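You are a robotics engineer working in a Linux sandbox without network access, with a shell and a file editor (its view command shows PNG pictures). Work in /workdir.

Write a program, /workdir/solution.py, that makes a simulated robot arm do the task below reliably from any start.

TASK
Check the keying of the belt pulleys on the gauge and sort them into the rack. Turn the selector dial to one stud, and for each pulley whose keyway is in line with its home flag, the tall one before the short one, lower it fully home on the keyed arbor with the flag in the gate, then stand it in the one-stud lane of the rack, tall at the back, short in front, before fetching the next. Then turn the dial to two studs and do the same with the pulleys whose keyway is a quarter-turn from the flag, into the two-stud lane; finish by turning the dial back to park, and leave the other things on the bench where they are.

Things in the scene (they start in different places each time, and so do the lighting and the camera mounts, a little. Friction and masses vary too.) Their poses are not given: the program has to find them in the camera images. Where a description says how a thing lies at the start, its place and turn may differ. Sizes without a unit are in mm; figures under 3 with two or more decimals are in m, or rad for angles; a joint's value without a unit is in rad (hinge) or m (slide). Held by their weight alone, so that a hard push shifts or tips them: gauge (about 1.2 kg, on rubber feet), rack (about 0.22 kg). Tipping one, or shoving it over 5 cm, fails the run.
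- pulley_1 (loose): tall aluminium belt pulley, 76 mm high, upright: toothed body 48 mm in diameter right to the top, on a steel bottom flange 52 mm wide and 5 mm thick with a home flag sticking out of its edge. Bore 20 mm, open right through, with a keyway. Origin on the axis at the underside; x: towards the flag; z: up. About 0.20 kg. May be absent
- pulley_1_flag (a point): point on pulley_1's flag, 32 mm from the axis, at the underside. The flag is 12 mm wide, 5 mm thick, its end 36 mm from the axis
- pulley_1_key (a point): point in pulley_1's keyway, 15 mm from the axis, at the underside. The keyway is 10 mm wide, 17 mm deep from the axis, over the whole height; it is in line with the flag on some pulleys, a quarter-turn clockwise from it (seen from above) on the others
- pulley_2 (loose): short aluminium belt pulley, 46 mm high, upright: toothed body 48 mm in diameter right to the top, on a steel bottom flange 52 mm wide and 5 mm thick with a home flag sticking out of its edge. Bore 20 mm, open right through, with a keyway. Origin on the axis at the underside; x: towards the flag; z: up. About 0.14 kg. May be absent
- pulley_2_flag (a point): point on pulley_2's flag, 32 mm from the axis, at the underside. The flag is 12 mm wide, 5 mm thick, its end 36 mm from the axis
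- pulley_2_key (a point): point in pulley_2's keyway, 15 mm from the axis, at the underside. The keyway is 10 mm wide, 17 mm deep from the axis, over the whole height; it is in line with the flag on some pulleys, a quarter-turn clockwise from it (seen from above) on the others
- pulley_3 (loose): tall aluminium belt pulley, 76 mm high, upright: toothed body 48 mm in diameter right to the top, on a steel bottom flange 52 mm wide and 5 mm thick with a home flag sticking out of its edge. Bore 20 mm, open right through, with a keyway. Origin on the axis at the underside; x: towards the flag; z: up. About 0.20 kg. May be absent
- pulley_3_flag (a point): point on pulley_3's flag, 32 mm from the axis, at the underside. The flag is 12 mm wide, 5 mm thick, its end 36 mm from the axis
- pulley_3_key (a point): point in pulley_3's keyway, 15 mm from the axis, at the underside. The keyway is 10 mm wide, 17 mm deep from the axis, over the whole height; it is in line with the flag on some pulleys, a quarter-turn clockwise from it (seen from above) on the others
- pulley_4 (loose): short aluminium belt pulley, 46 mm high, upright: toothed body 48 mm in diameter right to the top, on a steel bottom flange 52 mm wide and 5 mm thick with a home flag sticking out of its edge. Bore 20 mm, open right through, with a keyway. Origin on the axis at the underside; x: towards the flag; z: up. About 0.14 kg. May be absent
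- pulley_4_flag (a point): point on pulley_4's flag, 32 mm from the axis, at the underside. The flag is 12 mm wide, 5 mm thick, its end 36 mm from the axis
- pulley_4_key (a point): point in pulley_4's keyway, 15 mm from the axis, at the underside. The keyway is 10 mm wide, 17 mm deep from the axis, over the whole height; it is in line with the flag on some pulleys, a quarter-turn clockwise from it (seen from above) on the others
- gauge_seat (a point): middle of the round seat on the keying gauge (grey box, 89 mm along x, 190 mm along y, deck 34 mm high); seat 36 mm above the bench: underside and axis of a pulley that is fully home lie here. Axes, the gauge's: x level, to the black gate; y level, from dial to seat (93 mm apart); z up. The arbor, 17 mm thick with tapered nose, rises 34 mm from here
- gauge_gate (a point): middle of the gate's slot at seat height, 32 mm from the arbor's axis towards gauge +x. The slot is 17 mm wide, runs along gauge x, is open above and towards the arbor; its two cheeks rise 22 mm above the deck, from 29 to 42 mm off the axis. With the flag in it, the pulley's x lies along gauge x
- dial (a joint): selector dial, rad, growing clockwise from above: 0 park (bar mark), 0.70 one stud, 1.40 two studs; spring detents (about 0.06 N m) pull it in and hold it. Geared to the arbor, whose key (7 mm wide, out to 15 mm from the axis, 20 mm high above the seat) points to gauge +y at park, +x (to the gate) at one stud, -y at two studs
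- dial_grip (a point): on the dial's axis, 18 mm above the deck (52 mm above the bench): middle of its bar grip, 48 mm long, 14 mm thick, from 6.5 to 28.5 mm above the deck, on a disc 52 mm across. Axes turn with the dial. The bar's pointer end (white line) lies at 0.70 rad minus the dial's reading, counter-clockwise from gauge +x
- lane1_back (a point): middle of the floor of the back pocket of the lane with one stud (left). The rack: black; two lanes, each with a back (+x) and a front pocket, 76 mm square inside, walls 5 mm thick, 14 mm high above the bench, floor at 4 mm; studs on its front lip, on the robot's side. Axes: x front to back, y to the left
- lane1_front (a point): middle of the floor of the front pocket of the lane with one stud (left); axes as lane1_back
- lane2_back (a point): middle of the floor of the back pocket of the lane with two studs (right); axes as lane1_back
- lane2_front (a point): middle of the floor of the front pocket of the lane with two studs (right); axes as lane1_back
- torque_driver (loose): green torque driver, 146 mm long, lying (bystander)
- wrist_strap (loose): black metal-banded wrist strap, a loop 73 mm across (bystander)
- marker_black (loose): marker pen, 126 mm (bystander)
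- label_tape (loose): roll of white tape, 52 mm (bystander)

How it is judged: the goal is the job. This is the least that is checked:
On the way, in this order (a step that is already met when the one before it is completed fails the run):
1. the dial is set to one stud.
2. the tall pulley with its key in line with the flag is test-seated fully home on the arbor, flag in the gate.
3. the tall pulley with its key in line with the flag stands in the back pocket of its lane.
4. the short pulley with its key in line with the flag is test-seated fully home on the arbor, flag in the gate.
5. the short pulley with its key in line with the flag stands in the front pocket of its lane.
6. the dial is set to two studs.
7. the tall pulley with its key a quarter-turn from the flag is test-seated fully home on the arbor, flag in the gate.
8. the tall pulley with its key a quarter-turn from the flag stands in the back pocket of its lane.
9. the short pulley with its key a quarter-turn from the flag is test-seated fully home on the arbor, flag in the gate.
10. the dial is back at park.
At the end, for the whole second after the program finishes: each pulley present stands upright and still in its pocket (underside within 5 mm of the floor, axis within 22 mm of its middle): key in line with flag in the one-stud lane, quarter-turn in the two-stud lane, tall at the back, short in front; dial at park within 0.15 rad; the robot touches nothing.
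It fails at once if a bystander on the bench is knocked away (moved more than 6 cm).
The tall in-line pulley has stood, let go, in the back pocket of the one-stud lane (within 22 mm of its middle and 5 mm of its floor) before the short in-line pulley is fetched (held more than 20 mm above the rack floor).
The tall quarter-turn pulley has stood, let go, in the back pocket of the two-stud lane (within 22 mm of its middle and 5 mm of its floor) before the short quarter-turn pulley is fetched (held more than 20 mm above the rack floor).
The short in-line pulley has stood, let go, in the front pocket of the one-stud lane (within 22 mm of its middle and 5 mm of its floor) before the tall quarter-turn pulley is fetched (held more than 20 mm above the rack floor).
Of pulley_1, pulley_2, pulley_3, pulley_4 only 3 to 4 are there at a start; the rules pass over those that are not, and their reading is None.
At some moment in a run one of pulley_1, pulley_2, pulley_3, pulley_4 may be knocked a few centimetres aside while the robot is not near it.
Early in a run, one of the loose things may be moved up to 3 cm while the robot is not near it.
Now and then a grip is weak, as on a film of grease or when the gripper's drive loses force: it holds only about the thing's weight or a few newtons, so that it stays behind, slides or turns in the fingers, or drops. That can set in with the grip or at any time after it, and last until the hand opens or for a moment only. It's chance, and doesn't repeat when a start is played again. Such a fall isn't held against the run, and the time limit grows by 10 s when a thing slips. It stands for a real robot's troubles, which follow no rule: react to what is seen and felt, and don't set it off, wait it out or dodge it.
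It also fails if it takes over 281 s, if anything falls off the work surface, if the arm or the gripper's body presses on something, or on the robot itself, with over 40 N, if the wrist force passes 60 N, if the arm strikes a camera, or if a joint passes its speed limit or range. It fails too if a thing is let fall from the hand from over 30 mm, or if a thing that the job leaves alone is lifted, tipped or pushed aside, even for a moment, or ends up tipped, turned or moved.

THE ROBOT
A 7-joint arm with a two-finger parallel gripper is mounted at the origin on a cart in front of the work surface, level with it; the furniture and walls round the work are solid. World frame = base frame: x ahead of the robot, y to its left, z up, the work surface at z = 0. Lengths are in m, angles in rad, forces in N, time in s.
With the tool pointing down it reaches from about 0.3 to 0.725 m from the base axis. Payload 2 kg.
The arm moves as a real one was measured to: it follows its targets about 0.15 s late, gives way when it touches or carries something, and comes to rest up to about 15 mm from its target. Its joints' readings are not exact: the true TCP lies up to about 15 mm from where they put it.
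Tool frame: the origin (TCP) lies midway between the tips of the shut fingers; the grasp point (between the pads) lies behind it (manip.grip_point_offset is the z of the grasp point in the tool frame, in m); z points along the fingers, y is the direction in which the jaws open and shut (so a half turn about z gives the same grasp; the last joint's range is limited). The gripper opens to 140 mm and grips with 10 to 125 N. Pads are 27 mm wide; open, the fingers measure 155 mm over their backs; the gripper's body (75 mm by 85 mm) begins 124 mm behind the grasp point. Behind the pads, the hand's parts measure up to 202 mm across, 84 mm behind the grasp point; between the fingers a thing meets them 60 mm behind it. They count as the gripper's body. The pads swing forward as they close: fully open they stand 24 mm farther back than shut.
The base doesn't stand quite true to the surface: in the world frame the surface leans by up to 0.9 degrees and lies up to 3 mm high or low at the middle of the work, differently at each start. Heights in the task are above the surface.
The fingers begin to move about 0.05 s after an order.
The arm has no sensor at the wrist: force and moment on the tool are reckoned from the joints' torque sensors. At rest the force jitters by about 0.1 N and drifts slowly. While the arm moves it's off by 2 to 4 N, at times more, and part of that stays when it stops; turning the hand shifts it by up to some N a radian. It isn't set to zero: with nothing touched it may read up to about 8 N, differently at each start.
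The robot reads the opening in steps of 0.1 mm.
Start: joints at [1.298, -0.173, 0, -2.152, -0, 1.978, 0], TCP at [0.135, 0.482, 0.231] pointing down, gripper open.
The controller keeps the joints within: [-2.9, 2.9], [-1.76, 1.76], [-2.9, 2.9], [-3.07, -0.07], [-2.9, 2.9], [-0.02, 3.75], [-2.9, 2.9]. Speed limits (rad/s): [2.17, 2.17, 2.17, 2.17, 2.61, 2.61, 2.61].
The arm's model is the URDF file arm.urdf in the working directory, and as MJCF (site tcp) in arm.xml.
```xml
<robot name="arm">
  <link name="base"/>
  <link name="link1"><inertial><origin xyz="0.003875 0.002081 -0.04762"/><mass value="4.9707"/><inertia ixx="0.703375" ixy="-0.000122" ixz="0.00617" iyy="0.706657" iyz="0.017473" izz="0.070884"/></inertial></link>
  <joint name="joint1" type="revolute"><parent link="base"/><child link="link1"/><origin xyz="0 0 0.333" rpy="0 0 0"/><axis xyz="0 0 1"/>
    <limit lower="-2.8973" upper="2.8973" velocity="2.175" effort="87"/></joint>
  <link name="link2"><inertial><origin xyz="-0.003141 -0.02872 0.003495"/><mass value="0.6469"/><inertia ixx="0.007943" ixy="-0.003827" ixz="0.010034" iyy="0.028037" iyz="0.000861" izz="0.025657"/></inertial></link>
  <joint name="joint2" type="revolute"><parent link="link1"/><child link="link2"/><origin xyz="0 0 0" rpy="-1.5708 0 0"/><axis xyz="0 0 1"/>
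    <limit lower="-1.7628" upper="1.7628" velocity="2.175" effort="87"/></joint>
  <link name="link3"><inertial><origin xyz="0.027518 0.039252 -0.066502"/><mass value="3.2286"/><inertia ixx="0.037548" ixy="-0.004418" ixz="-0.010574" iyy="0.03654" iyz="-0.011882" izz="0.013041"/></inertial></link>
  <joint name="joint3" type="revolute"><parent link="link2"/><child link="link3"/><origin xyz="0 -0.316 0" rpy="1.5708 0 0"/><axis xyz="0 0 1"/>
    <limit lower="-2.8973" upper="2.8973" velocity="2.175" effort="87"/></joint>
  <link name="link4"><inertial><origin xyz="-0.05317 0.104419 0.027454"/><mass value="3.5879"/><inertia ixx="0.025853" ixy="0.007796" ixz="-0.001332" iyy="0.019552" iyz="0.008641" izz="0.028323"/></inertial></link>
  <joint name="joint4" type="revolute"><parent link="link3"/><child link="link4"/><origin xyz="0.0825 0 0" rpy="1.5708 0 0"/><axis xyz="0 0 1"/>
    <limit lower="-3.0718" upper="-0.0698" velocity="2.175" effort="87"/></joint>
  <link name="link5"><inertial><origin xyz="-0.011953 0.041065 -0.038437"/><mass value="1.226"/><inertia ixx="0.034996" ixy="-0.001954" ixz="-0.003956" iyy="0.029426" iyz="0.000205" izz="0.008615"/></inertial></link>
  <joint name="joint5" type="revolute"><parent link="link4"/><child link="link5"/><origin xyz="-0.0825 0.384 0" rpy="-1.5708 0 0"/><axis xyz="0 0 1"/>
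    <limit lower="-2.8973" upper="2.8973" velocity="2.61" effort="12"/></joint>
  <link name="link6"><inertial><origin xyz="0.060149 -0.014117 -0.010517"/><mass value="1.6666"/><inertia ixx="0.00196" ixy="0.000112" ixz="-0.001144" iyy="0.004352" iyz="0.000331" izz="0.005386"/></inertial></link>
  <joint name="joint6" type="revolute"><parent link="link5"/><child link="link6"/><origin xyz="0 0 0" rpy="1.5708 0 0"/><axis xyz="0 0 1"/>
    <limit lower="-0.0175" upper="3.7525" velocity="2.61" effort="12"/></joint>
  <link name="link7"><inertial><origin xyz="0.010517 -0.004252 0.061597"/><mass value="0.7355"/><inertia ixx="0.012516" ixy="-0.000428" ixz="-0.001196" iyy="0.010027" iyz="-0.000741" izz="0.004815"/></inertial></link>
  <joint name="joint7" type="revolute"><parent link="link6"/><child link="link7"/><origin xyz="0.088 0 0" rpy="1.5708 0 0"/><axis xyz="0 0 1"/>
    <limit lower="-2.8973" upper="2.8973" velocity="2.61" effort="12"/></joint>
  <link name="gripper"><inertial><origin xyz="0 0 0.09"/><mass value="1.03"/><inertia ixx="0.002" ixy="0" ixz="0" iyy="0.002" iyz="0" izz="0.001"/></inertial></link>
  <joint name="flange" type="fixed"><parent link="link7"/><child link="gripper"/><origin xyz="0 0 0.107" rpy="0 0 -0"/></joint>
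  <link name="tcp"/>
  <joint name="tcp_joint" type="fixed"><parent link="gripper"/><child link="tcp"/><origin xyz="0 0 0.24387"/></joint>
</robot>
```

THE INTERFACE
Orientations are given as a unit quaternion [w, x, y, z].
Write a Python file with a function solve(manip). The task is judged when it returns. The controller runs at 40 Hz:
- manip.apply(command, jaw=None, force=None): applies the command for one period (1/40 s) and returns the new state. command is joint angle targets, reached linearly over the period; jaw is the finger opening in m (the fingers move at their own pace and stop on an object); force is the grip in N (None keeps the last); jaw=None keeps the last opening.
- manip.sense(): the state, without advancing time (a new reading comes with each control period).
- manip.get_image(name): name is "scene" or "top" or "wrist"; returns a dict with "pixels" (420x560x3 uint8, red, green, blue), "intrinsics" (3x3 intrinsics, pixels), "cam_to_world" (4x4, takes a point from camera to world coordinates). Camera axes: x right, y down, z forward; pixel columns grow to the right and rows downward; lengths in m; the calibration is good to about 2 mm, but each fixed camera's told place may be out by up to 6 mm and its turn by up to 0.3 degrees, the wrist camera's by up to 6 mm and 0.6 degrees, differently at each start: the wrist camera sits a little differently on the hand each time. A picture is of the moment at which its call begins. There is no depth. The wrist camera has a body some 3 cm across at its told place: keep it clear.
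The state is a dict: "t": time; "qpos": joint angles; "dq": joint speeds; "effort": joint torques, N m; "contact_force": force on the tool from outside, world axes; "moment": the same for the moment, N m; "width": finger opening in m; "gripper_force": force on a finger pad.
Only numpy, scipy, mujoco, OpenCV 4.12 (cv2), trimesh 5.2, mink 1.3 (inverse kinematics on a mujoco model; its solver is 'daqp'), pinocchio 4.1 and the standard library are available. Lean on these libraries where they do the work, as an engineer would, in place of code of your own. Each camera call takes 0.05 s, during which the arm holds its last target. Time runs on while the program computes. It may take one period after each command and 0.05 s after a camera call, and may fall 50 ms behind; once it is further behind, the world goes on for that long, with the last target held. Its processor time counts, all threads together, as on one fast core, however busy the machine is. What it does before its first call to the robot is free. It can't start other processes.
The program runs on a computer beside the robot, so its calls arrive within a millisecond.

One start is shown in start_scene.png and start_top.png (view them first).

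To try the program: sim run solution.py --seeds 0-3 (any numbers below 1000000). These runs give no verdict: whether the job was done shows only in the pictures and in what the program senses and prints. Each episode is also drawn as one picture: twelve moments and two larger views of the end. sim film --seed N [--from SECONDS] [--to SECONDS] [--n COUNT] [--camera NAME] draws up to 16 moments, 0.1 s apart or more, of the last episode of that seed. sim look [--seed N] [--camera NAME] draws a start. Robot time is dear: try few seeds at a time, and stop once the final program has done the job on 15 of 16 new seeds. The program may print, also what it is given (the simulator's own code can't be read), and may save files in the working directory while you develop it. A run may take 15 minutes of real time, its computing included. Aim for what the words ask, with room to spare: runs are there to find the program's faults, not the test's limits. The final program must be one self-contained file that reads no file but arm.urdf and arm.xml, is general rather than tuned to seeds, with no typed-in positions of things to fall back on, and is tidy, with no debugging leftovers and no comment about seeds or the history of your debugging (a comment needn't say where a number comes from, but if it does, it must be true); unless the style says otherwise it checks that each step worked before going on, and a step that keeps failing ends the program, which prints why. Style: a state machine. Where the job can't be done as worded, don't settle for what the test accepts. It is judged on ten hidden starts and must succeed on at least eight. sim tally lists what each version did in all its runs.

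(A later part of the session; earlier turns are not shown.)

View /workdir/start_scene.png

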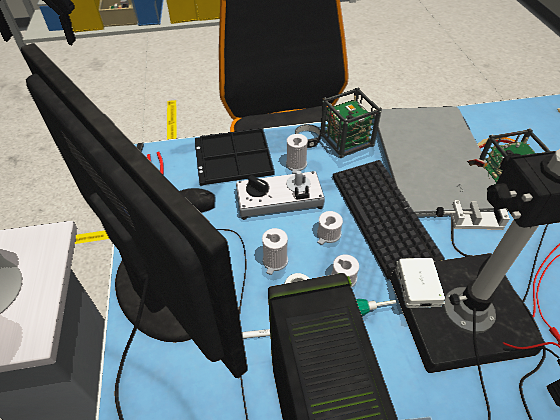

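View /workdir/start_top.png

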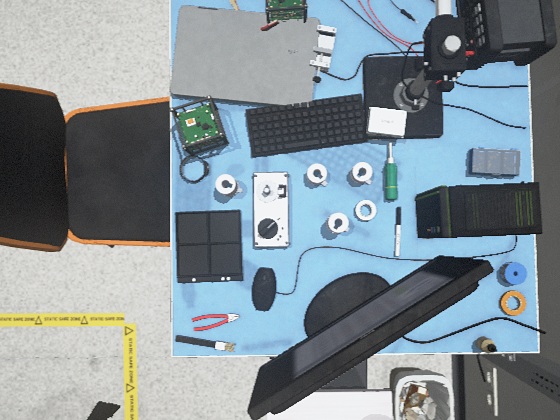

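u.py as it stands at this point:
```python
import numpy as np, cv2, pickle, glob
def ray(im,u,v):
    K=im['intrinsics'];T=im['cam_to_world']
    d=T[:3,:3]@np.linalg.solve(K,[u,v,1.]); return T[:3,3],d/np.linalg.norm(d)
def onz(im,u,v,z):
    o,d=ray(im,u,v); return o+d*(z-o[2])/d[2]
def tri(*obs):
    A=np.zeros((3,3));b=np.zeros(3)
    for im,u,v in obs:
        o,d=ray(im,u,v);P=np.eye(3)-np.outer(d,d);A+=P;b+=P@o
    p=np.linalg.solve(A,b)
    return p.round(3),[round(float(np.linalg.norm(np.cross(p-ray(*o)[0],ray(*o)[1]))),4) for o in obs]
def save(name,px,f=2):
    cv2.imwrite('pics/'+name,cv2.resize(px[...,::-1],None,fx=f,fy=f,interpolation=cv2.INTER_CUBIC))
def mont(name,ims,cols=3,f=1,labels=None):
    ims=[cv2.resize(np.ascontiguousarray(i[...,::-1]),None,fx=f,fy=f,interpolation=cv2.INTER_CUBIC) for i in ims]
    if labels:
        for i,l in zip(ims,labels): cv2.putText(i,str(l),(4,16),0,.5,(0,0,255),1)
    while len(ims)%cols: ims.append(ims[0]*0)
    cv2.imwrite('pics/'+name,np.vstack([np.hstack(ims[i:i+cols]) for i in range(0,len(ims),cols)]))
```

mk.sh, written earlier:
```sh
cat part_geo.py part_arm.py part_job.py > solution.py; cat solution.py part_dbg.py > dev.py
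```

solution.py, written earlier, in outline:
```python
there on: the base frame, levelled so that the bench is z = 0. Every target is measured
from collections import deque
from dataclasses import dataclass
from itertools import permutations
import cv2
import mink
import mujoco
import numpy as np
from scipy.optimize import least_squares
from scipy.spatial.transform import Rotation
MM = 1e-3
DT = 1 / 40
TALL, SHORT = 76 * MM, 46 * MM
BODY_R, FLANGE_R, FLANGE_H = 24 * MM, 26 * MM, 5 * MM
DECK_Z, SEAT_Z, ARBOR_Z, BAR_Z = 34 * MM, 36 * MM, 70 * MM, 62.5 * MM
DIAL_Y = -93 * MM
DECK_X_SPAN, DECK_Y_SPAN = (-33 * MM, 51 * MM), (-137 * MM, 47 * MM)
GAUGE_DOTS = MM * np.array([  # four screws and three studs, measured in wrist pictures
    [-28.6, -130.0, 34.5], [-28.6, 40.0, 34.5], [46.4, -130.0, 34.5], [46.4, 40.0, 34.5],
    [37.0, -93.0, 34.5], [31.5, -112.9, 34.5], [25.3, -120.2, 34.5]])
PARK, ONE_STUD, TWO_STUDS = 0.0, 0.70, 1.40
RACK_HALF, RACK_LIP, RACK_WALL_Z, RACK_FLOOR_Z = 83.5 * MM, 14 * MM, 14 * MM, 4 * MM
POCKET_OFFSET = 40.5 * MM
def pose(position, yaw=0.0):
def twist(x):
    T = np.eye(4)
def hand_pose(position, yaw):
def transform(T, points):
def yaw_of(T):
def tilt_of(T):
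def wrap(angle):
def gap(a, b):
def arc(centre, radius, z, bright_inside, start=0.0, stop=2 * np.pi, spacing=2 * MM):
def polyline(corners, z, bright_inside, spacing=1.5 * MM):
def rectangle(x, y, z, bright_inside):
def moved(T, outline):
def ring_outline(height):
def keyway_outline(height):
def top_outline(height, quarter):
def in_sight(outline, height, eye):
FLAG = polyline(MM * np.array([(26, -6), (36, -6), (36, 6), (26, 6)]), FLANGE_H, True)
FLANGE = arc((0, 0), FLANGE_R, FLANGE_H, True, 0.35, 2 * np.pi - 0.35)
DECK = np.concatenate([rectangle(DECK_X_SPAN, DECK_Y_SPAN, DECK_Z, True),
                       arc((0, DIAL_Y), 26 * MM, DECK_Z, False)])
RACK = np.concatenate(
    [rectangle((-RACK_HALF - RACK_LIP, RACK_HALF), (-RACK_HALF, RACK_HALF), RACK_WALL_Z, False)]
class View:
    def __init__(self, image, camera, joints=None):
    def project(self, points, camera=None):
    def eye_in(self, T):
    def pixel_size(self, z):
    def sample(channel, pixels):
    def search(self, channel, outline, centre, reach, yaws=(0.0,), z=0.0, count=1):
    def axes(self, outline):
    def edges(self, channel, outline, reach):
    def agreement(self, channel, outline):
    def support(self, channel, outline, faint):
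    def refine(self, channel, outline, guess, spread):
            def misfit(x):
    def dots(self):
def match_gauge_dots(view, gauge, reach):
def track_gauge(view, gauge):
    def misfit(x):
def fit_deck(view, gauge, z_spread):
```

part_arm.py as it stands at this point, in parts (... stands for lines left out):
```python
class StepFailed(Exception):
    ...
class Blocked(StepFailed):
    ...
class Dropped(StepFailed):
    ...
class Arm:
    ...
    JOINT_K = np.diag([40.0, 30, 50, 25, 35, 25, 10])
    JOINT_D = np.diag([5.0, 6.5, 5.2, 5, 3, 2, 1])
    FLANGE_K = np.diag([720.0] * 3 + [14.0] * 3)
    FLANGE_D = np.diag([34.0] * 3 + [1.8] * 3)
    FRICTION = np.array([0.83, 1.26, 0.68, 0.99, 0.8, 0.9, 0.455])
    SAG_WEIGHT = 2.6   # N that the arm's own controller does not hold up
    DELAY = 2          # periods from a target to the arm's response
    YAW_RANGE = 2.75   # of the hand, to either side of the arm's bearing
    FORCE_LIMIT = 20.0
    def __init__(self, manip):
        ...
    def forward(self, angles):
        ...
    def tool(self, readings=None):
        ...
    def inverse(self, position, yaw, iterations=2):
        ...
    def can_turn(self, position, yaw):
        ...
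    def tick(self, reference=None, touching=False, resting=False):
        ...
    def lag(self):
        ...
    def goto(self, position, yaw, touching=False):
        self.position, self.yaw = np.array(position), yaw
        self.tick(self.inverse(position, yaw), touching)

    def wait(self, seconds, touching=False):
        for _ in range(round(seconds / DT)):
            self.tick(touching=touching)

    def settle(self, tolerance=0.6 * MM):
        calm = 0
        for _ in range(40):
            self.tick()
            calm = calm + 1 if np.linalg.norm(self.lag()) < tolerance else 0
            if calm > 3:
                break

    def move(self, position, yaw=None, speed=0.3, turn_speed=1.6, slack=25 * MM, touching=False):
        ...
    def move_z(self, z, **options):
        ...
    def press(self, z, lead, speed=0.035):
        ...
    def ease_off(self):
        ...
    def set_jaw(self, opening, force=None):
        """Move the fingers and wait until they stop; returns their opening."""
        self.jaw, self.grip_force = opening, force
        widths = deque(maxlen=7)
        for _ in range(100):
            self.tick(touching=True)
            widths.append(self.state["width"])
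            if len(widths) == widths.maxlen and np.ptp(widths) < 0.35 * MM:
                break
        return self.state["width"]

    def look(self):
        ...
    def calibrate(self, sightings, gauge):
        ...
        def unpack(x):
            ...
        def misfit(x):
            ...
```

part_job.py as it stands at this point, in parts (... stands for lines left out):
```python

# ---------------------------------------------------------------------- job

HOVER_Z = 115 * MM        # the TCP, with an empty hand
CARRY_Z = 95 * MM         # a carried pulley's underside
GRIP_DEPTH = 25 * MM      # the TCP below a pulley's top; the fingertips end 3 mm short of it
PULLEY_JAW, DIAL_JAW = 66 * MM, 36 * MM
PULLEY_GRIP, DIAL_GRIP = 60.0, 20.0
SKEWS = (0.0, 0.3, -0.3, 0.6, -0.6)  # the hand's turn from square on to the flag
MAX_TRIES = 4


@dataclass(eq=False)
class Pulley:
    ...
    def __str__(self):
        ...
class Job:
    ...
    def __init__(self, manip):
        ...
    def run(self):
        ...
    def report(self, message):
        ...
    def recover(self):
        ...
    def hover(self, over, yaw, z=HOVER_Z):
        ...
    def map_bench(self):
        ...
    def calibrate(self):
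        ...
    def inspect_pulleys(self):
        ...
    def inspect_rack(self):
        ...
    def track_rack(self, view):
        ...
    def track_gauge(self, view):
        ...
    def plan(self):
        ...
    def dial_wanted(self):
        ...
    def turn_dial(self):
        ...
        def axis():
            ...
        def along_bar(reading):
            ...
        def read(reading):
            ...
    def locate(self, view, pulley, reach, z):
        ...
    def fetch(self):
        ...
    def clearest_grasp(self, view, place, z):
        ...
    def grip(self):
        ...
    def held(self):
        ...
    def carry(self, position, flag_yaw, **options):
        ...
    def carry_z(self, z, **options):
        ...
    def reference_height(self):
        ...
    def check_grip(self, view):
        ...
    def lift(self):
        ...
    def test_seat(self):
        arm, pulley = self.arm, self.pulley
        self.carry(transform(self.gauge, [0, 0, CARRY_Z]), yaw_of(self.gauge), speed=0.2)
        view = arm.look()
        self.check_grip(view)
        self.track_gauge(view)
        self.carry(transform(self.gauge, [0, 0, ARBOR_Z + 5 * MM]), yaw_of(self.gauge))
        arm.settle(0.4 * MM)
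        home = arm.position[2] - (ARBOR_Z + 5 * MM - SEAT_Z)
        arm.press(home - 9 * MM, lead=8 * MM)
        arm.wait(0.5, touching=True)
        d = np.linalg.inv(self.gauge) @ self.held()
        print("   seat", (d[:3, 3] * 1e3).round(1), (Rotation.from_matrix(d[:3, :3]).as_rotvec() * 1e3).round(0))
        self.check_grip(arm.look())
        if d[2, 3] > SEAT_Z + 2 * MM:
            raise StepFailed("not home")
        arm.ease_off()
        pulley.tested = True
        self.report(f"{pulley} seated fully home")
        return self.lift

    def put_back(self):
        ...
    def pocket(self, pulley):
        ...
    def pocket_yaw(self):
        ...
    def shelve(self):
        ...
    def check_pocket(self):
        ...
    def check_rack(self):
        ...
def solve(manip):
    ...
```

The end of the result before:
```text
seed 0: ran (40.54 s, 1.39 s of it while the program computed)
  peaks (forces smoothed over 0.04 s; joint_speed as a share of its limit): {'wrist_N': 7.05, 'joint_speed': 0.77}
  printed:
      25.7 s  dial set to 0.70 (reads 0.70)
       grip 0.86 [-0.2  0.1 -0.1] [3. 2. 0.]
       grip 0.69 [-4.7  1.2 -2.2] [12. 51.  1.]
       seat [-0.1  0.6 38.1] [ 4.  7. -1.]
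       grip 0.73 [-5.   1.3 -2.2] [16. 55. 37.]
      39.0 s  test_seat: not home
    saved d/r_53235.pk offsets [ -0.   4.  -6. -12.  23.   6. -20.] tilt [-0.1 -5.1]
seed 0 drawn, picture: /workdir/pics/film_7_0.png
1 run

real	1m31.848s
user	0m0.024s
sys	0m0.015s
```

```bash
cd /workdir; cat > v.py <<'E'
import sys
from solution import *
from u import mont, pickle, glob
np.set_printoptions(linewidth=200,suppress=True,precision=1)
def load(n): return pickle.load(open(glob.glob(f'd/*{n}*')[-1],'rb'))
def draw(im,v,ol,c=(255,0,0),f=2):
    for p in v.project(ol[:,0]): cv2.circle(im,(int((p[0]+.5)*f*16-8),int((p[1]+.5)*f*16-8)),12,c,-1,shift=4)
up=lambda p,f=2:cv2.resize(p,None,fx=f,fy=f,interpolation=cv2.INTER_CUBIC)
def outline(v,h,q,T): return moved(T,np.concatenate([top_outline(h,q),in_sight(np.concatenate([FLAG,FLANGE]),h,v.eye_in(T))]))
def show(d,t0,t1,f=3,box=(130,330,185,385),cols=3,ov=True):
    o=[];l=[]
    for w in d['views']:
        if not t0<=w['t']<=t1: continue
        v=View(w['image'],w['camera']);im=up(w['image']['pixels'],f)
        if w['pulley'] and ov:
            h,q,T=w['pulley']
            if w['load']:T=w['tool']@w['in_hand']
            draw(im,v,outline(v,h,q,T),f=f)
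        o.append(im[box[0]*f:box[1]*f,box[2]*f:box[3]*f]);l.append('%.1f %s'%(w['t'],w['st']))
    mont('a.png',o,cols,labels=l)
def logs(d,t0,t1,k=2):
    for l in [l for l in d['log'] if t0<=l['t']<=t1][::k]: print('%.2f'%l['t'],l['st'],l['p']*1e3,l['lag']*1e3,l['F'],'%.1f %.1f'%(l['w']*1e3,l['g']))
E
python -c "
from v import *
d=load(53235);show(d,20,40);logs(d,20,40,4)"
```

View /workdir/pics/a.png

```text
20.02 turn_dial [552.1 188.4 122. ] [ 1.3 -3.6 -0.6] [-1.8  2.4 -5.1] 36.0 0.0
20.12 turn_dial [553.2 169.3 119.6] [ 1.6 -3.  -0.5] [-2.2  3.2 -4.7] 36.0 0.0
20.22 turn_dial [553.9 153.9 117.7] [ 1.9 -2.2 -0.3] [-2.7 -0.6 -3.9] 36.0 0.0
20.32 turn_dial [554.5 142.6 116.3] [ 2.1 -1.4 -0.2] [-0.9  0.6 -2.6] 36.0 0.0
20.42 turn_dial [554.9 135.8 115.3] [ 2.1 -0.7  0.1] [-0.3  0.8 -4.3] 36.0 0.0
20.52 turn_dial [555.2 132.7 114.7] [ 2.  -0.3  0.4] [-2.2  1.  -3.9] 36.0 0.0
20.62 turn_dial [555.5 132.3 114.7] [ 1.7 -0.3  0.3] [-1.2  1.8 -3.9] 36.0 0.0
20.72 turn_dial [555.8 132.3 114.8] [ 1.5 -0.3  0.2] [-0.8  2.2 -3.9] 36.0 0.0
20.87 turn_dial [555.9 132.2 114.8] [ 1.4 -0.1  0.2] [-1.8  1.9 -3.2] 36.0 0.0
20.97 turn_dial [555.9 132.2 114.8] [ 1.4 -0.2 -0.4] [-2.3  1.9 -3.2] 36.0 0.0
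21.07 turn_dial [556.2 132.2 111.6] [ 1.  -0.1 -2.9] [-2.   0.4 -0.1] 36.0 0.0
21.17 turn_dial [556.1 132.1 100.9] [ 1.1  0.1 -3.1] [-3.4  2.2 -1.2] 36.0 0.0
21.27 turn_dial [556.  132.   87.5] [ 1.1  0.3 -1.3] [-1.6  0.8 -4.6] 36.0 0.0
21.37 turn_dial [556.3 132.   78.2] [0.8 0.3 0.8] [-2.3  1.3 -3. ] 36.0 0.0
21.47 turn_dial [556.6 132.1  76.2] [0.4 0.3 1.3] [-2.6  2.6 -5.4] 36.0 0.0
21.57 turn_dial [557.2 132.3  76.9] [-0.2  0.1  0.6] [-1.3  2.  -6.1] 36.0 0.0
21.67 turn_dial [557.1 132.2  77.4] [-0.   0.1  0.1] [-1.4  2.1 -6.3] 36.0 0.0
21.77 turn_dial [557.1 132.2  77.5] [-0.   0.1 -0.3] [-1.1  2.6 -5.5] 36.0 0.0
21.87 turn_dial [556.9 132.2  76.3] [ 0.2  0.2 -2. ] [-2.5  0.8 -1.8] 36.0 0.0
21.97 turn_dial [556.5 132.1  70.4] [ 0.5  0.3 -2.3] [-4.7  3.  -4.1] 36.0 0.0
22.07 turn_dial [556.2 131.9  61.4] [ 0.8  0.5 -1.1] [-1.2  0.5 -2.4] 36.0 0.0
22.17 turn_dial [556.3 131.9  53.4] [0.7 0.4 0.1] [-2.6  0.3 -3.5] 36.0 0.0
22.27 turn_dial [556.8 132.   48.9] [0.2 0.3 0.8] [-3.7  2.2 -4.6] 36.0 0.0
22.37 turn_dial [557.1 132.   48. ] [-0.   0.3  1. ] [-2.1  2.6 -3.2] 36.0 0.0
22.47 turn_dial [557.1 132.1  48.3] [-0.1  0.3  0.7] [-2.5  2.1 -0.9] 13.8 4.6
22.57 turn_dial [557.  132.1  48.5] [-0.   0.3  0.5] [-0.1  1.4 -6.6] 12.7 22.7
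22.67 turn_dial [557.  132.1  48.5] [-0.   0.3  0.5] [-0.6  1.1 -7.7] 12.7 22.6
22.77 turn_dial [557.  132.   48.5] [0.  0.3 0.5] [-0.3  1.4 -7.6] 12.7 22.6
22.87 turn_dial [557.  132.   48.5] [-0.   0.3  0.5] [-0.7  2.4 -7.1] 12.7 22.6
22.97 turn_dial [557.  132.1  48.5] [0.  0.3 0.5] [-0.4 -1.9 -6. ] 12.7 22.6
23.07 turn_dial [557.  132.   48.5] [0.  0.3 0.5] [-0.1  0.2 -6.7] 12.7 22.6
23.17 turn_dial [557.  132.   48.5] [0.  0.3 0.5] [-0.6  2.9 -8.7] 12.7 22.7
23.27 turn_dial [557.  132.1  48.5] [0.  0.3 0.5] [-1.6  1.4 -8.7] 12.7 22.7
23.37 turn_dial [557.  132.1  48.5] [0.  0.3 0.5] [-1.   1.8 -6.1] 12.7 22.6
23.47 turn_dial [557.  132.1  48.5] [0.  0.3 0.5] [-0.3  1.9 -5.9] 12.7 22.7
23.57 turn_dial [557.  132.   48.5] [0.  0.3 0.5] [ 0.3 -0.5 -7.6] 12.7 22.7
23.67 turn_dial [557.  132.   48.5] [-0.   0.3  0.5] [-0.1  1.2 -5.2] 12.7 22.7
23.77 turn_dial [557.  132.1  48.5] [0.  0.3 0.5] [ 0.3  1.6 -7. ] 12.7 22.7
23.87 turn_dial [557.  132.1  48.5] [0.  0.3 0.5] [ 0.3  1.3 -6.9] 12.7 22.7
23.97 turn_dial [557.  132.   48.5] [-0.   0.3  0.5] [ 0.6  2.4 -7.4] 12.7 22.7
24.07 turn_dial [557.  132.1  48.5] [0.  0.3 0.5] [ 1.1  2.1 -7.7] 12.7 22.7
24.17 turn_dial [557.  132.1  48.5] [0.  0.3 0.5] [ 1.2  2.1 -7.6] 12.7 22.7
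24.27 turn_dial [557.1 132.2  48.6] [-0.   0.2  0.4] [ 1.9  2.5 -4.4] 34.3 0.0
24.37 turn_dial [557.1 132.2  48.6] [-0.   0.2  0.4] [ 2.1  1.7 -3.9] 36.0 0.0
24.47 turn_dial [557.1 132.2  48.6] [-0.1  0.2  0.4] [ 1.3  1.4 -3.8] 36.0 0.0
24.57 turn_dial [557.1 132.2  48.7] [-0.1  0.2  0.8] [ 1.5  2.4 -3.8] 36.0 0.0
24.67 turn_dial [557.4 132.3  51.3] [-0.4  0.1  3. ] [-1.7  3.  -5.4] 36.0 0.0
24.77 turn_dial [557.6 132.4  60.9] [-0.6 -0.1  4.1] [ 0.1  2.9 -5.3] 36.0 0.0
24.87 turn_dial [557.8 132.6  76.4] [-0.7 -0.2  3.7] [-1.1  3.3 -4.9] 36.0 0.0
24.97 turn_dial [557.5 132.7  93.2] [-0.5 -0.4  2.3] [ 1.2  1.3 -3.3] 36.0 0.0
25.07 turn_dial [557.1 132.7 106.8] [-0.1 -0.4  0.8] [ 0.4  3.1 -3.9] 36.0 0.0
25.17 turn_dial [556.9 132.8 114. ] [ 0.2 -0.4 -0.1] [ 0.1  2.8 -3.2] 36.0 0.0
25.27 turn_dial [556.8 132.8 115.2] [ 0.2 -0.4 -0.2] [-1.4  1.8 -5.1] 36.0 0.0
25.37 turn_dial [556.7 132.7 114.8] [ 0.3 -0.4  0.2] [-0.5  3.  -4.6] 36.0 0.0
25.47 turn_dial [557.  132.8 114.9] [ 0.  -0.4  0.1] [-0.   2.8 -4.1] 36.0 0.0
25.57 turn_dial [557.2 132.8 115. ] [-0.1 -0.5 -0. ] [-0.8  2.3 -3.1] 36.0 0.0
25.67 turn_dial [557.2 132.8 115. ] [-0.1 -0.5 -0. ] [-0.5  2.3 -2.8] 36.0 0.0
25.82 fetch [557.2 132.8 115.1] [-0.2 -0.5 -0.1] [-0.8  2.5 -2.1] 36.0 0.0
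25.92 fetch [557.2 132.9 115.1] [-0.  -0.7 -0.1] [-0.7  2.6 -2.2] 52.1 0.0
26.02 fetch [557.8 131.6 115.2] [ 0.6 -1.5 -0.2] [-0.6  4.7 -1.5] 65.9 0.0
26.12 fetch [560.7 126.3 115.4] [ 1.  -2.  -0.4] [-0.6  2.6 -3.5] 66.0 0.0
26.22 fetch [566.5 116.3 115.4] [ 1.3 -2.3 -0.4] [-1.2  3.6 -5.4] 66.0 0.0
26.32 fetch [574.9 101.8 115.2] [ 1.6 -3.  -0.2] [-2.4  2.9 -2.2] 66.0 0.0
26.42 fetch [585.8  83.3 115. ] [ 2.  -3.8  0. ] [-0.7  2.  -3.1] 66.0 0.0
26.52 fetch [598.8  61.2 115. ] [ 2.3 -4.6  0. ] [ 1.3  3.8 -3.9] 66.0 0.0
26.62 fetch [613.2  36.6 115.1] [ 2.5 -5.  -0.1] [-0.3  2.6 -6.2] 66.0 0.0
26.72 fetch [628.2  10.9 115.1] [ 2.5 -5.  -0.1] [ 0.5  1.2 -4.4] 66.0 0.0
26.82 fetch [642.9 -14.4 115.2] [ 2.3 -4.7 -0.2] [ 0.1  0.8 -1.7] 66.0 0.0
26.92 fetch [656.5 -37.9 115.2] [ 2.  -4.  -0.2] [ 0.4  0.9 -5.1] 66.0 0.0
27.02 fetch [668.2 -58.2 115.2] [ 1.6 -3.1 -0.2] [ 2.6  1.8 -4. ] 66.0 0.0
27.12 fetch [677.4 -74.4 115.3] [ 1.2 -2.1 -0.3] [-0.4  1.5 -4.3] 66.0 0.0
27.22 fetch [683.9 -85.8 115.3] [ 0.7 -0.9 -0.3] [ 1.5  4.1 -4.3] 66.0 0.0
27.32 fetch [687.8 -92.4 115.3] [ 0.2 -0.1 -0.3] [ 1.2  1.7 -4.8] 66.0 0.0
27.42 fetch [689.5 -95.  115.3] [-0.3  0.4 -0.3] [ 2.6  2.8 -1.8] 66.0 0.0
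27.52 fetch [689.8 -95.  115.3] [-0.5  0.2 -0.3] [ 1.3  3.6 -1.9] 66.0 0.0
27.62 fetch [689.7 -95.  115.2] [-0.4  0.2 -0.2] [ 0.6  3.8 -2.4] 66.0 0.0
27.77 fetch [689.7 -95.  115.2] [-0.3  0.2 -0.2] [ 0.4  2.9 -2.9] 66.0 0.0
27.87 fetch [689.6 -95.  115.1] [-0.3  0.2 -0.5] [ 0.4  3.1 -2.7] 66.0 0.0
27.97 fetch [689.3 -95.  113.5] [-0.   0.1 -1.4] [-1.2  0.6 -2.9] 66.0 0.0
28.07 fetch [689.1 -95.  109.3] [ 0.2  0.  -2. ] [ 3.1  2.7 -2.8] 66.0 0.0
28.17 fetch [689.5 -95.1 103. ] [-0.2 -0.  -1.5] [ 0.5  3.6 -4.6] 66.0 0.0
28.27 fetch [689.9 -95.2  96.6] [-0.6 -0.  -0.6] [ 0.9  1.5 -3. ] 66.0 0.0
28.37 fetch [690.2 -95.3  92.3] [-0.9  0.   0.1] [ 2.2  2.  -2.5] 66.0 0.0
28.47 fetch [690.1 -95.3  90.9] [-0.9 -0.   0.1] [ 2.7  2.6 -4.9] 66.0 0.0
28.57 fetch [690.2 -95.3  91. ] [-0.9 -0.  -0. ] [ 3.3  1.2 -3.8] 66.0 0.0
28.67 fetch [690.1 -95.3  90.9] [-0.8 -0.   0.1] [ 4.   2.4 -4. ] 66.0 0.0
28.77 fetch [690.  -95.3  90.9] [-0.8 -0.   0.1] [ 3.9  2.9 -3.4] 66.0 0.0
28.87 fetch [690.  -95.3  90.9] [-0.8 -0.1  0.1] [ 3.5  3.4 -3.7] 66.0 0.0
28.97 fetch [690.  -95.3  90.9] [-0.8 -0.1  0.1] [ 3.5  2.9 -3.4] 66.0 0.0
29.07 fetch [690.  -95.3  90.8] [-0.7 -0.1  0.2] [ 3.4  2.7 -3.6] 66.0 0.0
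29.17 fetch [689.9 -95.3  90.8] [-0.7 -0.   0.2] [ 3.2  2.2 -3.6] 66.0 0.0
29.27 fetch [689.9 -95.3  90.8] [-0.6 -0.   0.2] [ 3.4  2.2 -3.8] 66.0 0.0
29.37 fetch [689.8 -95.2  90.8] [-0.6 -0.1  0.2] [ 3.4  2.3 -3.6] 66.0 0.0
29.47 fetch [689.8 -95.3  90.8] [-0.6 -0.1  0.2] [ 3.4  2.3 -3.7] 66.0 0.0
29.57 fetch [689.8 -95.3  90.8] [-0.6 -0.1  0.1] [ 3.1  2.1 -3.7] 66.0 0.0
29.67 fetch [688.8 -95.1  89.7] [ 0.4 -0.2 -1.2] [ 4.2  1.9 -4.2] 66.0 0.0
29.77 fetch [687.6 -95.   84.9] [ 1.7 -0.4 -2.7] [ 1.6  2.7 -2.6] 66.0 0.0
29.87 fetch [687.2 -95.   75.7] [ 2.  -0.4 -2.7] [ 0.7  2.5 -2.4] 66.0 0.0
29.97 fetch [687.3 -95.1  65. ] [ 1.9 -0.2 -1.7] [ 1.7  2.3 -2.8] 66.0 0.0
30.07 fetch [687.6 -95.2  56.6] [ 1.6 -0.1 -0.5] [ 2.5  0.7 -4.8] 66.0 0.0
30.17 fetch [688.4 -95.4  52.7] [0.9 0.  0.1] [ 3.7  3.3 -4.1] 66.0 0.0
30.27 fetch [688.6 -95.4  52.1] [0.6 0.1 0.3] [ 2.4  3.  -2.4] 66.0 0.0
30.37 fetch [688.7 -95.4  52.1] [0.6 0.1 0.3] [ 3.6  2.8 -3.3] 66.0 0.0
30.47 fetch [688.7 -95.4  52.1] [0.6 0.1 0.3] [ 4.1  2.7 -3.4] 66.0 0.0
30.57 fetch [688.7 -95.4  52.1] [0.6 0.1 0.3] [ 3.5  2.3 -3.5] 66.0 0.0
30.67 fetch [688.7 -95.4  52.2] [0.5 0.1 0.2] [ 3.5  2.5 -3.1] 66.0 0.0
30.77 fetch [688.7 -95.4  52.1] [0.6 0.1 0.3] [ 3.1  2.4 -2.6] 66.0 0.0
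30.87 fetch [688.7 -95.3  52.2] [ 0.6 -0.   0.2] [ 3.4  2.3 -2. ] 66.0 0.0
30.97 fetch [688.7 -95.2  52.2] [ 0.5 -0.1  0.2] [ 2.8  2.2 -2.4] 66.0 0.0
31.07 fetch [688.7 -95.2  52.1] [ 0.5 -0.1  0.3] [ 3.1  1.7 -2.2] 66.0 0.0
31.17 fetch [688.7 -95.2  52.1] [ 0.6 -0.1  0.3] [ 3.3  1.9 -2.1] 66.0 0.0
31.27 grip [688.7 -95.2  52.2] [ 0.5 -0.1  0.2] [ 4.   1.7 -2.7] 62.0 0.0
31.37 grip [690.  -95.4  53.5] [-0.7  0.1 -1.1] [ 1.9  2.2 -3.5] 45.9 62.1
31.47 grip [689.9 -95.3  52.9] [-0.6 -0.  -0.5] [ 1.3  3.  -6. ] 45.9 62.1
31.57 grip [689.8 -95.3  52.7] [-0.5 -0.  -0.3] [ 1.2  2.3 -1.2] 45.9 62.4
31.67 grip [689.8 -95.3  52.7] [-0.5 -0.  -0.3] [ 1.2  2.2 -1.7] 45.9 62.4
31.82 lift [689.7 -95.3  52.7] [-0.5 -0.  -0.3] [ 1.3  2.2 -1.5] 45.9 62.4
31.92 lift [689.8 -95.3  52.9] [-0.6 -0.1  0. ] [ 1.8  2.4 -5.7] 45.9 62.1
32.02 lift [689.9 -95.3  53.9] [-0.7 -0.   2. ] [ 3.   3.3 -5.8] 45.9 62.1
32.12 lift [689.7 -95.2  59. ] [-0.4 -0.1  3.6] [ 2.1  0.5 -8.1] 45.9 62.1
32.22 lift [689.9 -95.2  69.4] [-0.6 -0.2  3.7] [ 1.6  2.9 -7.2] 45.9 62.1
32.32 lift [690.  -95.1  83.2] [-0.7 -0.3  3.2] [ 1.   2.7 -6.6] 45.9 62.1
32.42 lift [689.8 -94.9  98.4] [-0.5 -0.4  2.8] [ 2.8  2.1 -6.3] 45.9 62.1
32.52 lift [689.6 -94.8 113.2] [-0.3 -0.5  2.6] [ 1.7  0.7 -5.3] 45.9 62.1
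32.62 lift [689.6 -94.7 126.3] [-0.3 -0.7  2.2] [ 1.4  0.8 -4.3] 45.9 62.1
32.72 lift [689.6 -94.6 136.5] [-0.4 -0.7  1.5] [ 1.7  3.6 -3.9] 45.9 62.1
32.82 lift [689.7 -94.6 143.1] [-0.5 -0.8  0.7] [ 0.3  2.1 -4.9] 45.9 62.1
32.92 lift [689.8 -94.5 146. ] [-0.5 -0.8  0. ] [ 0.2  1.6 -4.8] 45.9 62.1
33.02 lift [689.8 -94.6 146.5] [-0.6 -0.7 -0.2] [ 0.9  2.  -5.1] 45.9 62.1
33.12 lift [689.8 -94.6 146.5] [-0.6 -0.7 -0.2] [ 1.1  2.3 -4.5] 45.9 62.1
33.27 test_seat [689.8 -94.6 146.5] [-0.6 -0.7 -0.2] [ 1.4  1.9 -4.8] 45.9 62.1
33.37 test_seat [689.8 -94.6 146.5] [-0.6 -0.5 -0.2] [ 2.   2.2 -4.6] 45.9 62.1
33.47 test_seat [689.7 -94.4 146.5] [-0.7  0.6 -0.2] [ 1.1  2.1 -5.2] 45.9 62.1
33.57 test_seat [688.9 -92.  146.6] [-0.4  1.5 -0.3] [ 2.4  0.7 -6.5] 45.9 62.1
33.67 test_seat [687.9 -86.2 146.7] [-0.4  1.5 -0.4] [ 2.8  0.5 -5.9] 45.9 62.1
33.77 test_seat [686.4 -77.7 146.6] [-0.4  1.4 -0.4] [ 3.3  0.7 -5.2] 45.9 62.1
33.87 test_seat [684.2 -66.6 146.5] [-0.2  1.6 -0.2] [ 0.6  0.9 -3.7] 45.9 62.1
33.97 test_seat [681.8 -53.3 146.5] [-0.1  2.1 -0.2] [ 2.3  1.8 -8.3] 45.9 62.1
34.07 test_seat [679.  -37.8 146.5] [-0.1  2.6 -0.3] [ 1.4  2.4 -6.5] 45.9 62.1
34.17 test_seat [676.  -20.3 146.6] [-0.1  2.9 -0.3] [ 1.5  2.5 -6.3] 45.9 62.1
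34.27 test_seat [672.7  -1.3 146.6] [-0.1  3.  -0.3] [ 2.4  3.  -7.1] 45.9 62.1
34.37 test_seat [669.3  18.3 146.5] [-0.1  2.9 -0.2] [ 3.   2.8 -6.5] 45.9 62.1
34.47 test_seat [665.9  37.9 146.5] [-0.   2.9 -0.2] [ 3.2  2.5 -4.9] 45.9 62.1
34.57 test_seat [662.4  56.8 146.5] [ 0.3  2.7 -0.3] [ 2.1  2.2 -5.5] 45.9 62.1
34.67 test_seat [658.8  74.5 146.6] [ 0.9  2.4 -0.3] [ 1.   3.8 -3.9] 45.9 62.1
34.77 test_seat [656.6  90.5 146.6] [ 0.4  2.  -0.3] [ 1.6  1.8 -7.6] 45.9 62.1
34.87 test_seat [655.  104.2 146.6] [-0.3  1.4 -0.4] [ 2.2  3.8 -6.9] 45.9 62.1
34.97 test_seat [653.2 115.3 146.5] [-0.2  0.9 -0.2] [ 2.4  3.  -6. ] 45.9 62.1
35.07 test_seat [651.6 123.7 146.3] [ 0.   0.3 -0.1] [ 1.5  2.2 -7.5] 45.9 62.1
35.17 test_seat [650.4 129.5 146.3] [ 0.3 -0.4 -0.1] [-0.3  2.9 -5.5] 45.9 62.1
35.27 test_seat [649.7 133.  146.3] [ 0.5 -1.1 -0.1] [ 0.7  1.5 -5.8] 45.9 62.1
35.37 test_seat [649.5 134.1 146.3] [ 0.5 -1.3 -0. ] [ 1.4  2.1 -5.9] 45.9 62.1
35.47 test_seat [649.6 133.7 146.3] [ 0.5 -0.8 -0. ] [ 0.9  1.  -6.1] 45.9 62.1
35.57 test_seat [649.6 133.6 146.3] [ 0.5 -0.7 -0. ] [ 0.8  0.8 -6.1] 45.9 62.1
35.72 test_seat [649.6 133.6 146.3] [ 0.4 -0.7 -0.1] [ 0.7  1.  -6. ] 45.9 62.1
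35.82 test_seat [649.6 133.6 146. ] [ 0.5 -0.7 -1.5] [-1.   0.6 -4.3] 45.9 62.1
35.92 test_seat [649.9 133.6 140.7] [ 0.4 -0.8 -3.3] [ 2.2  0.8 -3.7] 45.9 62.1
36.02 test_seat [649.6 133.5 130.9] [ 0.9 -0.7 -1.5] [ 1.3  1.9 -4.5] 45.9 62.1
36.12 test_seat [649.5 133.4 125.2] [ 1.  -0.7  1.1] [ 2.2  2.2 -7.1] 45.9 62.1
36.22 test_seat [650.  133.5 125.6] [ 0.6 -0.8  0.7] [ 3.5  3.1 -5.6] 45.9 62.1
36.32 test_seat [650.3 133.3 126.3] [ 0.3 -0.5  0. ] [ 1.8  3.7 -6.9] 45.9 62.1
36.42 test_seat [650.2 133.  126.4] [ 0.4 -0.3 -0.1] [ 0.6  2.8 -7.1] 45.9 62.1
36.52 test_seat [650.1 132.9 126.4] [ 0.5 -0.2 -0.1] [ 0.5  3.3 -7.2] 45.9 62.1
36.62 test_seat [650.1 132.9 126.4] [ 0.5 -0.2 -0.1] [ 0.2  3.5 -6.6] 45.9 62.1
36.72 test_seat [650.2 132.9 126.5] [ 0.4 -0.2 -0.2] [-0.3  3.4 -6.5] 45.9 62.1
36.82 test_seat [650.4 133.  126.5] [ 0.2 -0.3 -0.2] [ 0.6  2.9 -6. ] 45.9 62.1
36.92 test_seat [650.5 133.  126.4] [ 0.1 -0.3 -0.1] [ 1.5  3.2 -5.9] 45.9 62.1
37.02 test_seat [650.5 133.  126.4] [ 0.  -0.3 -0.9] [ 1.2  3.4 -6.6] 45.9 62.1
37.12 test_seat [650.6 133.  123.3] [-0.1 -0.3 -1.4] [ 2.4  2.9 -3.9] 45.9 62.1
37.22 test_seat [650.6 133.  119.1] [-0.  -0.2 -0.7] [ 0.9  0.5 -4.5] 45.9 62.1
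37.32 test_seat [650.5 133.  115.3] [ 0.  -0.2 -0.3] [-0.2  0.9 -5.8] 45.9 62.1
37.42 test_seat [650.5 132.9 111.9] [ 0.1 -0.2 -0.5] [ 2.5  1.6 -5.5] 45.9 62.1
37.52 test_seat [650.5 132.9 108.7] [ 0.1 -0.1 -0.8] [ 0.9  2.2 -5.2] 45.9 62.1
37.62 test_seat [650.4 132.8 105.3] [ 0.2 -0.1 -0.9] [ 2.   0.6 -6.5] 45.9 62.1
37.72 test_seat [650.4 132.8 101.7] [ 0.2 -0.1 -0.8] [ 0.3  1.4 -4.8] 45.9 62.1
37.82 test_seat [650.5 132.8  98.1] [ 0.1 -0.1 -0.7] [ 1.7  4.3 -6.1] 45.9 62.1
37.92 test_seat [650.5 132.8  94.6] [ 0.1 -0.  -0.6] [ 0.8  3.3 -5.2] 45.9 62.1
38.02 test_seat [650.5 132.7  91.1] [ 0.1 -0.  -0.6] [ 0.5  2.9 -4.6] 45.9 62.1
38.12 test_seat [651.1 132.8  89.6] [-0.5 -0.1 -2.7] [ 0.4  0.2 -1. ] 45.9 62.6
38.22 test_seat [651.1 132.8  89.5] [-0.5 -0.1 -6.1] [ 1.  -0.5  0.7] 45.9 62.7
38.32 test_seat [651.1 132.8  89.6] [-0.5 -0.1 -8.2] [ 1.9  0.7 -0.8] 45.9 62.6
38.42 test_seat [651.1 132.8  89.4] [-0.5 -0.1 -8.1] [1.8 0.5 3. ] 45.9 62.8
38.52 test_seat [651.  132.8  89.4] [-0.5 -0.1 -8. ] [1.7 0.5 2.9] 45.9 62.8
38.62 test_seat [651.1 132.8  89.4] [-0.5 -0.1 -8.1] [1.7 0.5 2.9] 45.9 62.8
38.72 test_seat [651.1 132.8  89.4] [-0.5 -0.1 -8. ] [1.8 0.7 3. ] 45.9 62.8
38.82 test_seat [651.1 132.8  89.4] [-0.5 -0.1 -8.1] [1.9 0.6 2.6] 45.9 62.8
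38.92 test_seat [651.1 132.8  89.4] [-0.5 -0.1 -8.1] [1.9 0.6 2.7] 45.9 62.8
39.02 test_seat [651.1 132.8  89.4] [-0.5 -0.  -8. ] [1.9 0.6 2.8] 45.9 62.8
39.17 recover [651.1 132.8  89.4] [-0.4 -0.1 -6.7] [1.8 0.9 2.7] 45.9 62.8
```

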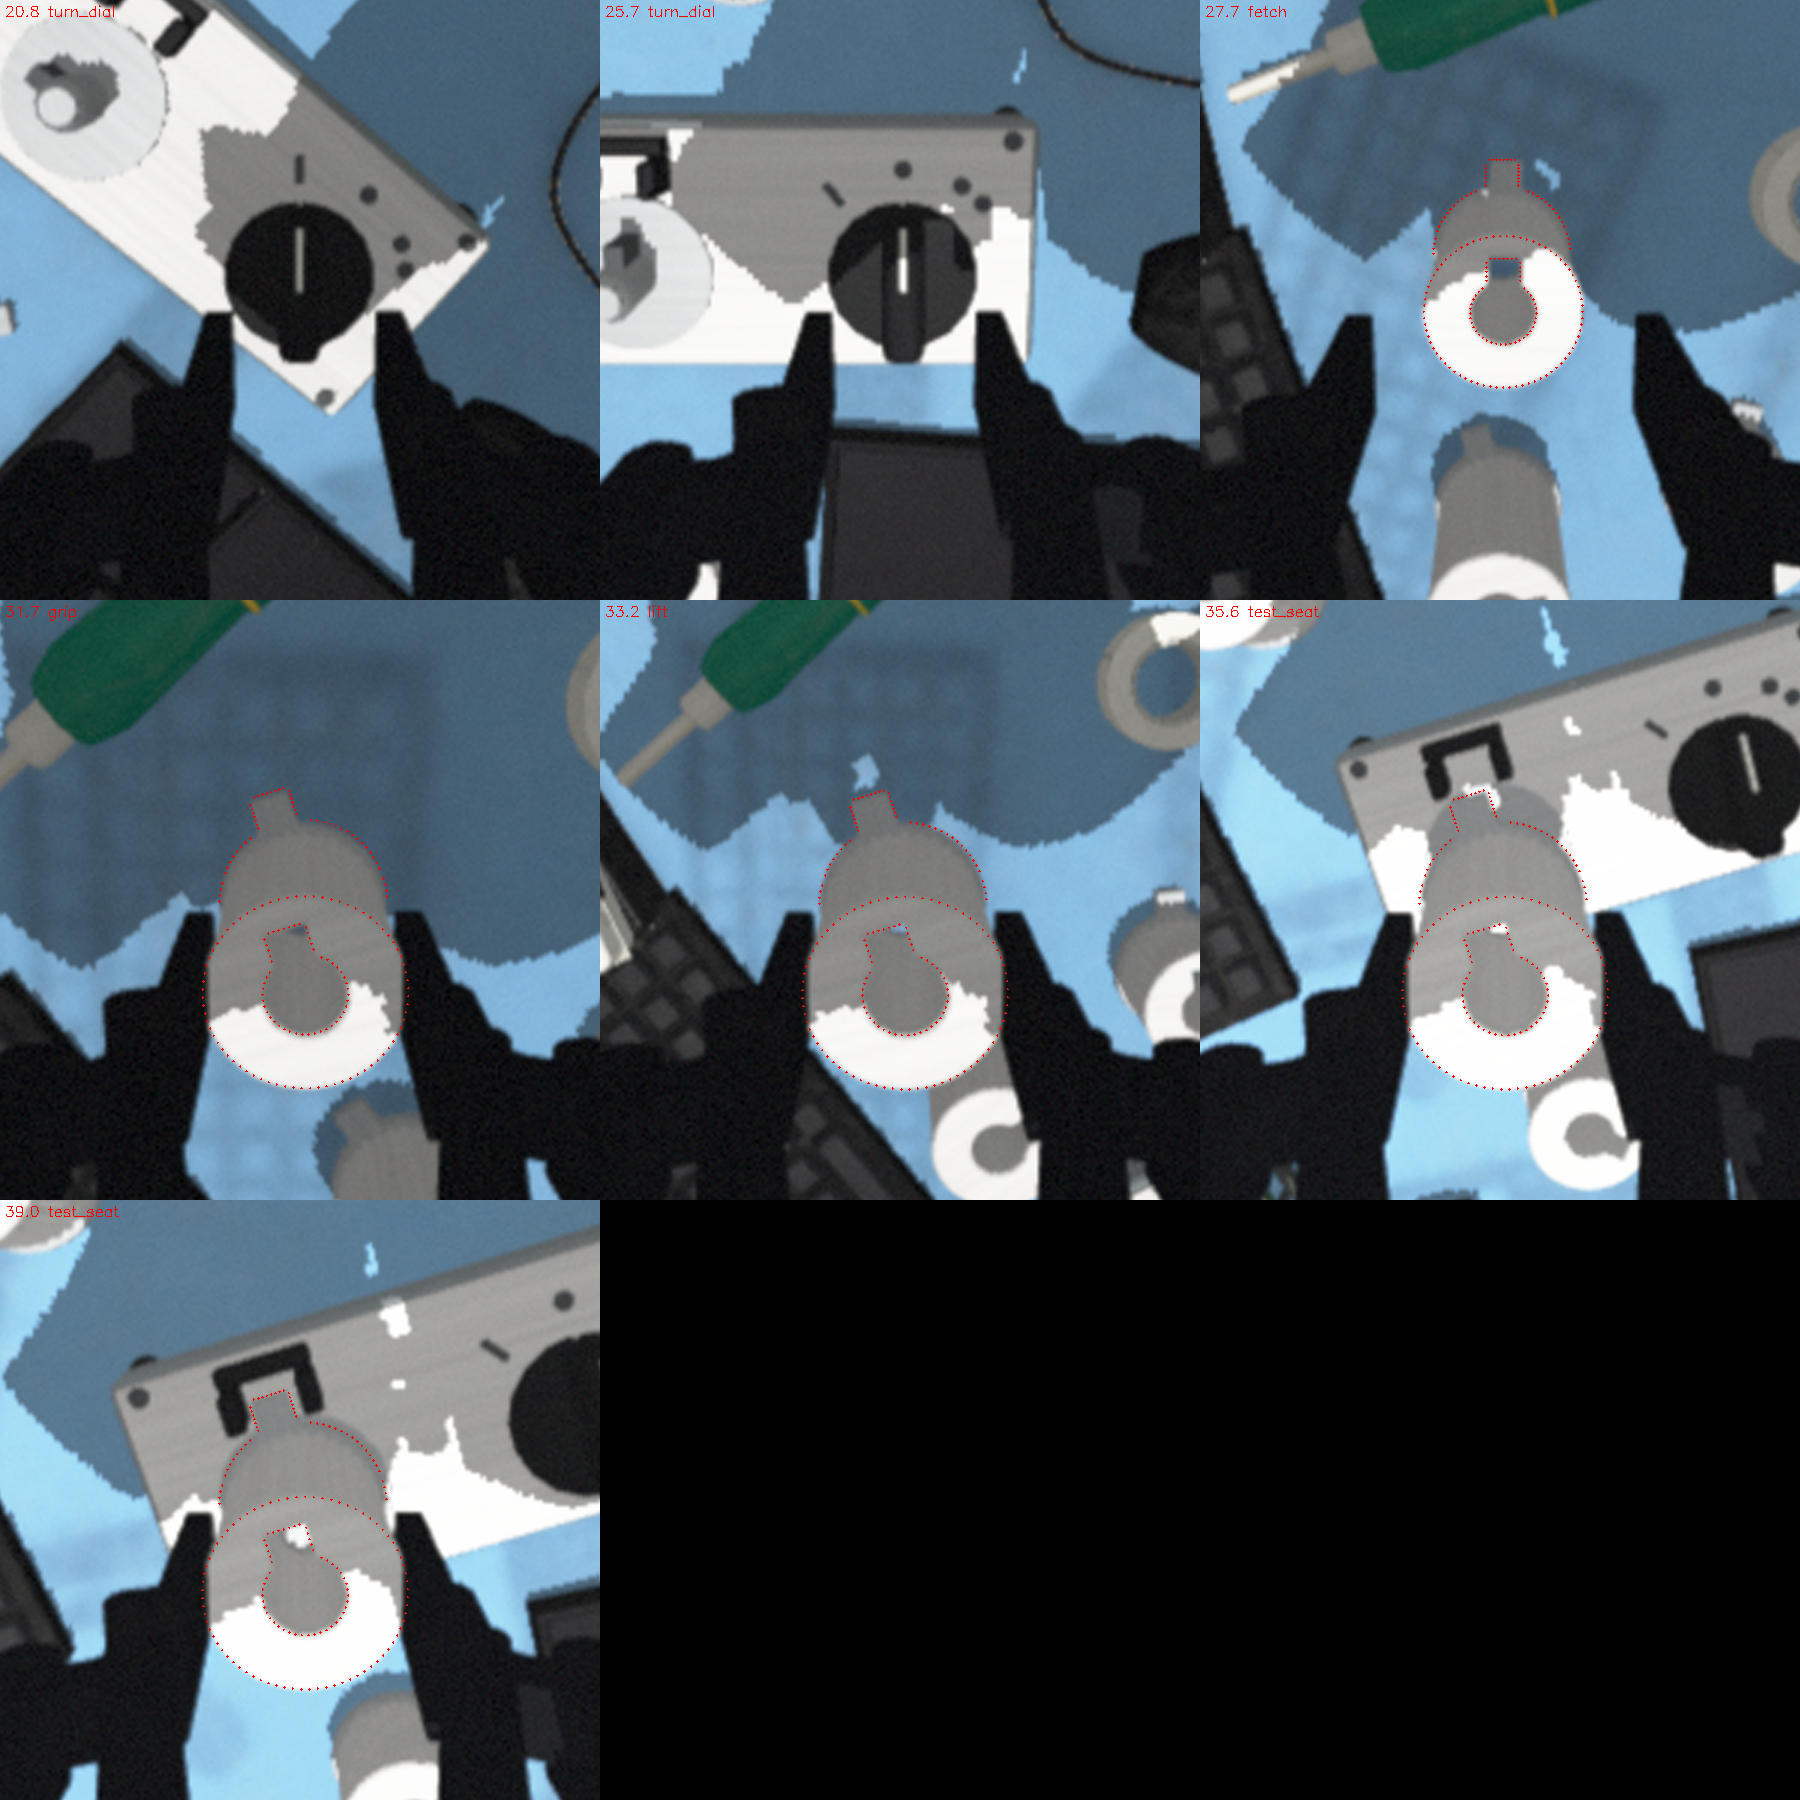

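```bash
cd /workdir; python - <<'E'
s=open('part_arm.py').read()
s=s.replace("DELAY = 2 ","DELAY = 3 ")
s=s.replace("def settle(self, tolerance=0.6 * MM):","def settle(self, tolerance=0.8 * MM):").replace("for _ in range(40):\n            self.tick()","for _ in range(30):\n            self.tick()")
s=s.replace("/ 0.001)","/ 0.0008)")
s=s.replace('''        self.jaw, self.grip_force = opening, force
        widths = deque(maxlen=7)
        for _ in range(100):
            self.tick(touching=True)
''','''        self.jaw, self.grip_force = self.state["width"], force
        widths = deque(maxlen=8)
        for _ in range(100):
            self.jaw += np.clip(opening - self.jaw, -1.5 * MM, 1.5 * MM)
            self.tick(touching=True)
''').replace('''                break
        return self.state["width"]''','''                break
        self.jaw = opening
        self.wait(0.1, touching=True)
        return self.state["width"]''').replace('"""Move the fingers and wait','"""Move the fingers gently and wait')
open('part_arm.py','w').write(s)
s=open('part_job.py').read()
s=s.replace("60.0, 20.0","40.0, 20.0")
s=s.replace('''        if d[2, 3] > SEAT_Z + 2 * MM:
            raise StepFailed("not home")
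        arm.ease_off()
''','''        if d[2, 3] > SEAT_Z + 4 * MM:
            raise StepFailed("not home")
        arm.ease_off()
        arm.look(); ld = arm.load; arm.load = 0; arm.set_jaw(PULLEY_JAW); arm.look(); arm.set_jaw(0, PULLEY_GRIP); arm.load = ld; arm.look()
''')
open('part_job.py','w').write(s)
E
sh mk.sh; time sim run dev.py --seeds 0
```

```text
seed 0: ran (66.05 s, 1.48 s of it while the program computed)
  peaks (forces smoothed over 0.04 s; joint_speed as a share of its limit): {'wrist_N': 18.21, 'joint_speed': 0.77}
  printed:
      26.5 s  dial set to 0.70 (reads 0.70)
       grip 0.89 [-0.1  0.2 -0.1] [ 2.  0. -1.]
       grip 0.74 [-5.   0.9 -1.8] [ 9. 57. -6.]
       seat [-0.2  0.5 38.1] [ 5.  9. -1.]
       grip 0.73 [-4.5  1.6 -2.1] [19. 47. 29.]
      40.2 s  tall in-line pulley seated fully home
       grip 0.69 [-4.3  0.7 -2.2] [  8.  55. -10.]
       grip 0.82 [ 0.1  0.  -2.2] [ 1. -2.  4.]
       rack False [509.3 290.5]
       down [0.2 0.4 4.1]
      47.1 s  tall in-line pulley stands in its pocket 1.1
       grip 0.83 [-0.4  0.1 -0.5] [ 1.  6. -2.]
       grip 0.63 [-2.4  0.4 -1.3] [  9.  46. -28.]
       seat [-0.3  0.6 37.4] [ 0. 17.  1.]
       grip 0.71 [-2.5  0.4 -1.7] [14. 39. 37.]
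      60.5 s  short in-line pulley seated fully home
       grip 0.66 [-1.9  0.1 -1.6] [ 4. 34. 13.]
       grip 0.76 [-0.1 -0.  -2.2] [  3. -10.   1.]
       rack False [509.3 290.5]
      64.5 s  shelve: the arm met something on its way
    saved d/r_53235.pk offsets [  0.   6.  -9. -10.  23.   5. -20.] tilt [-0.1 -1.8]
seed 0 drawn, picture: /workdir/pics/film_8_0.png
1 run

real	2m21.200s
user	0m0.034s
sys	0m0.004s
```

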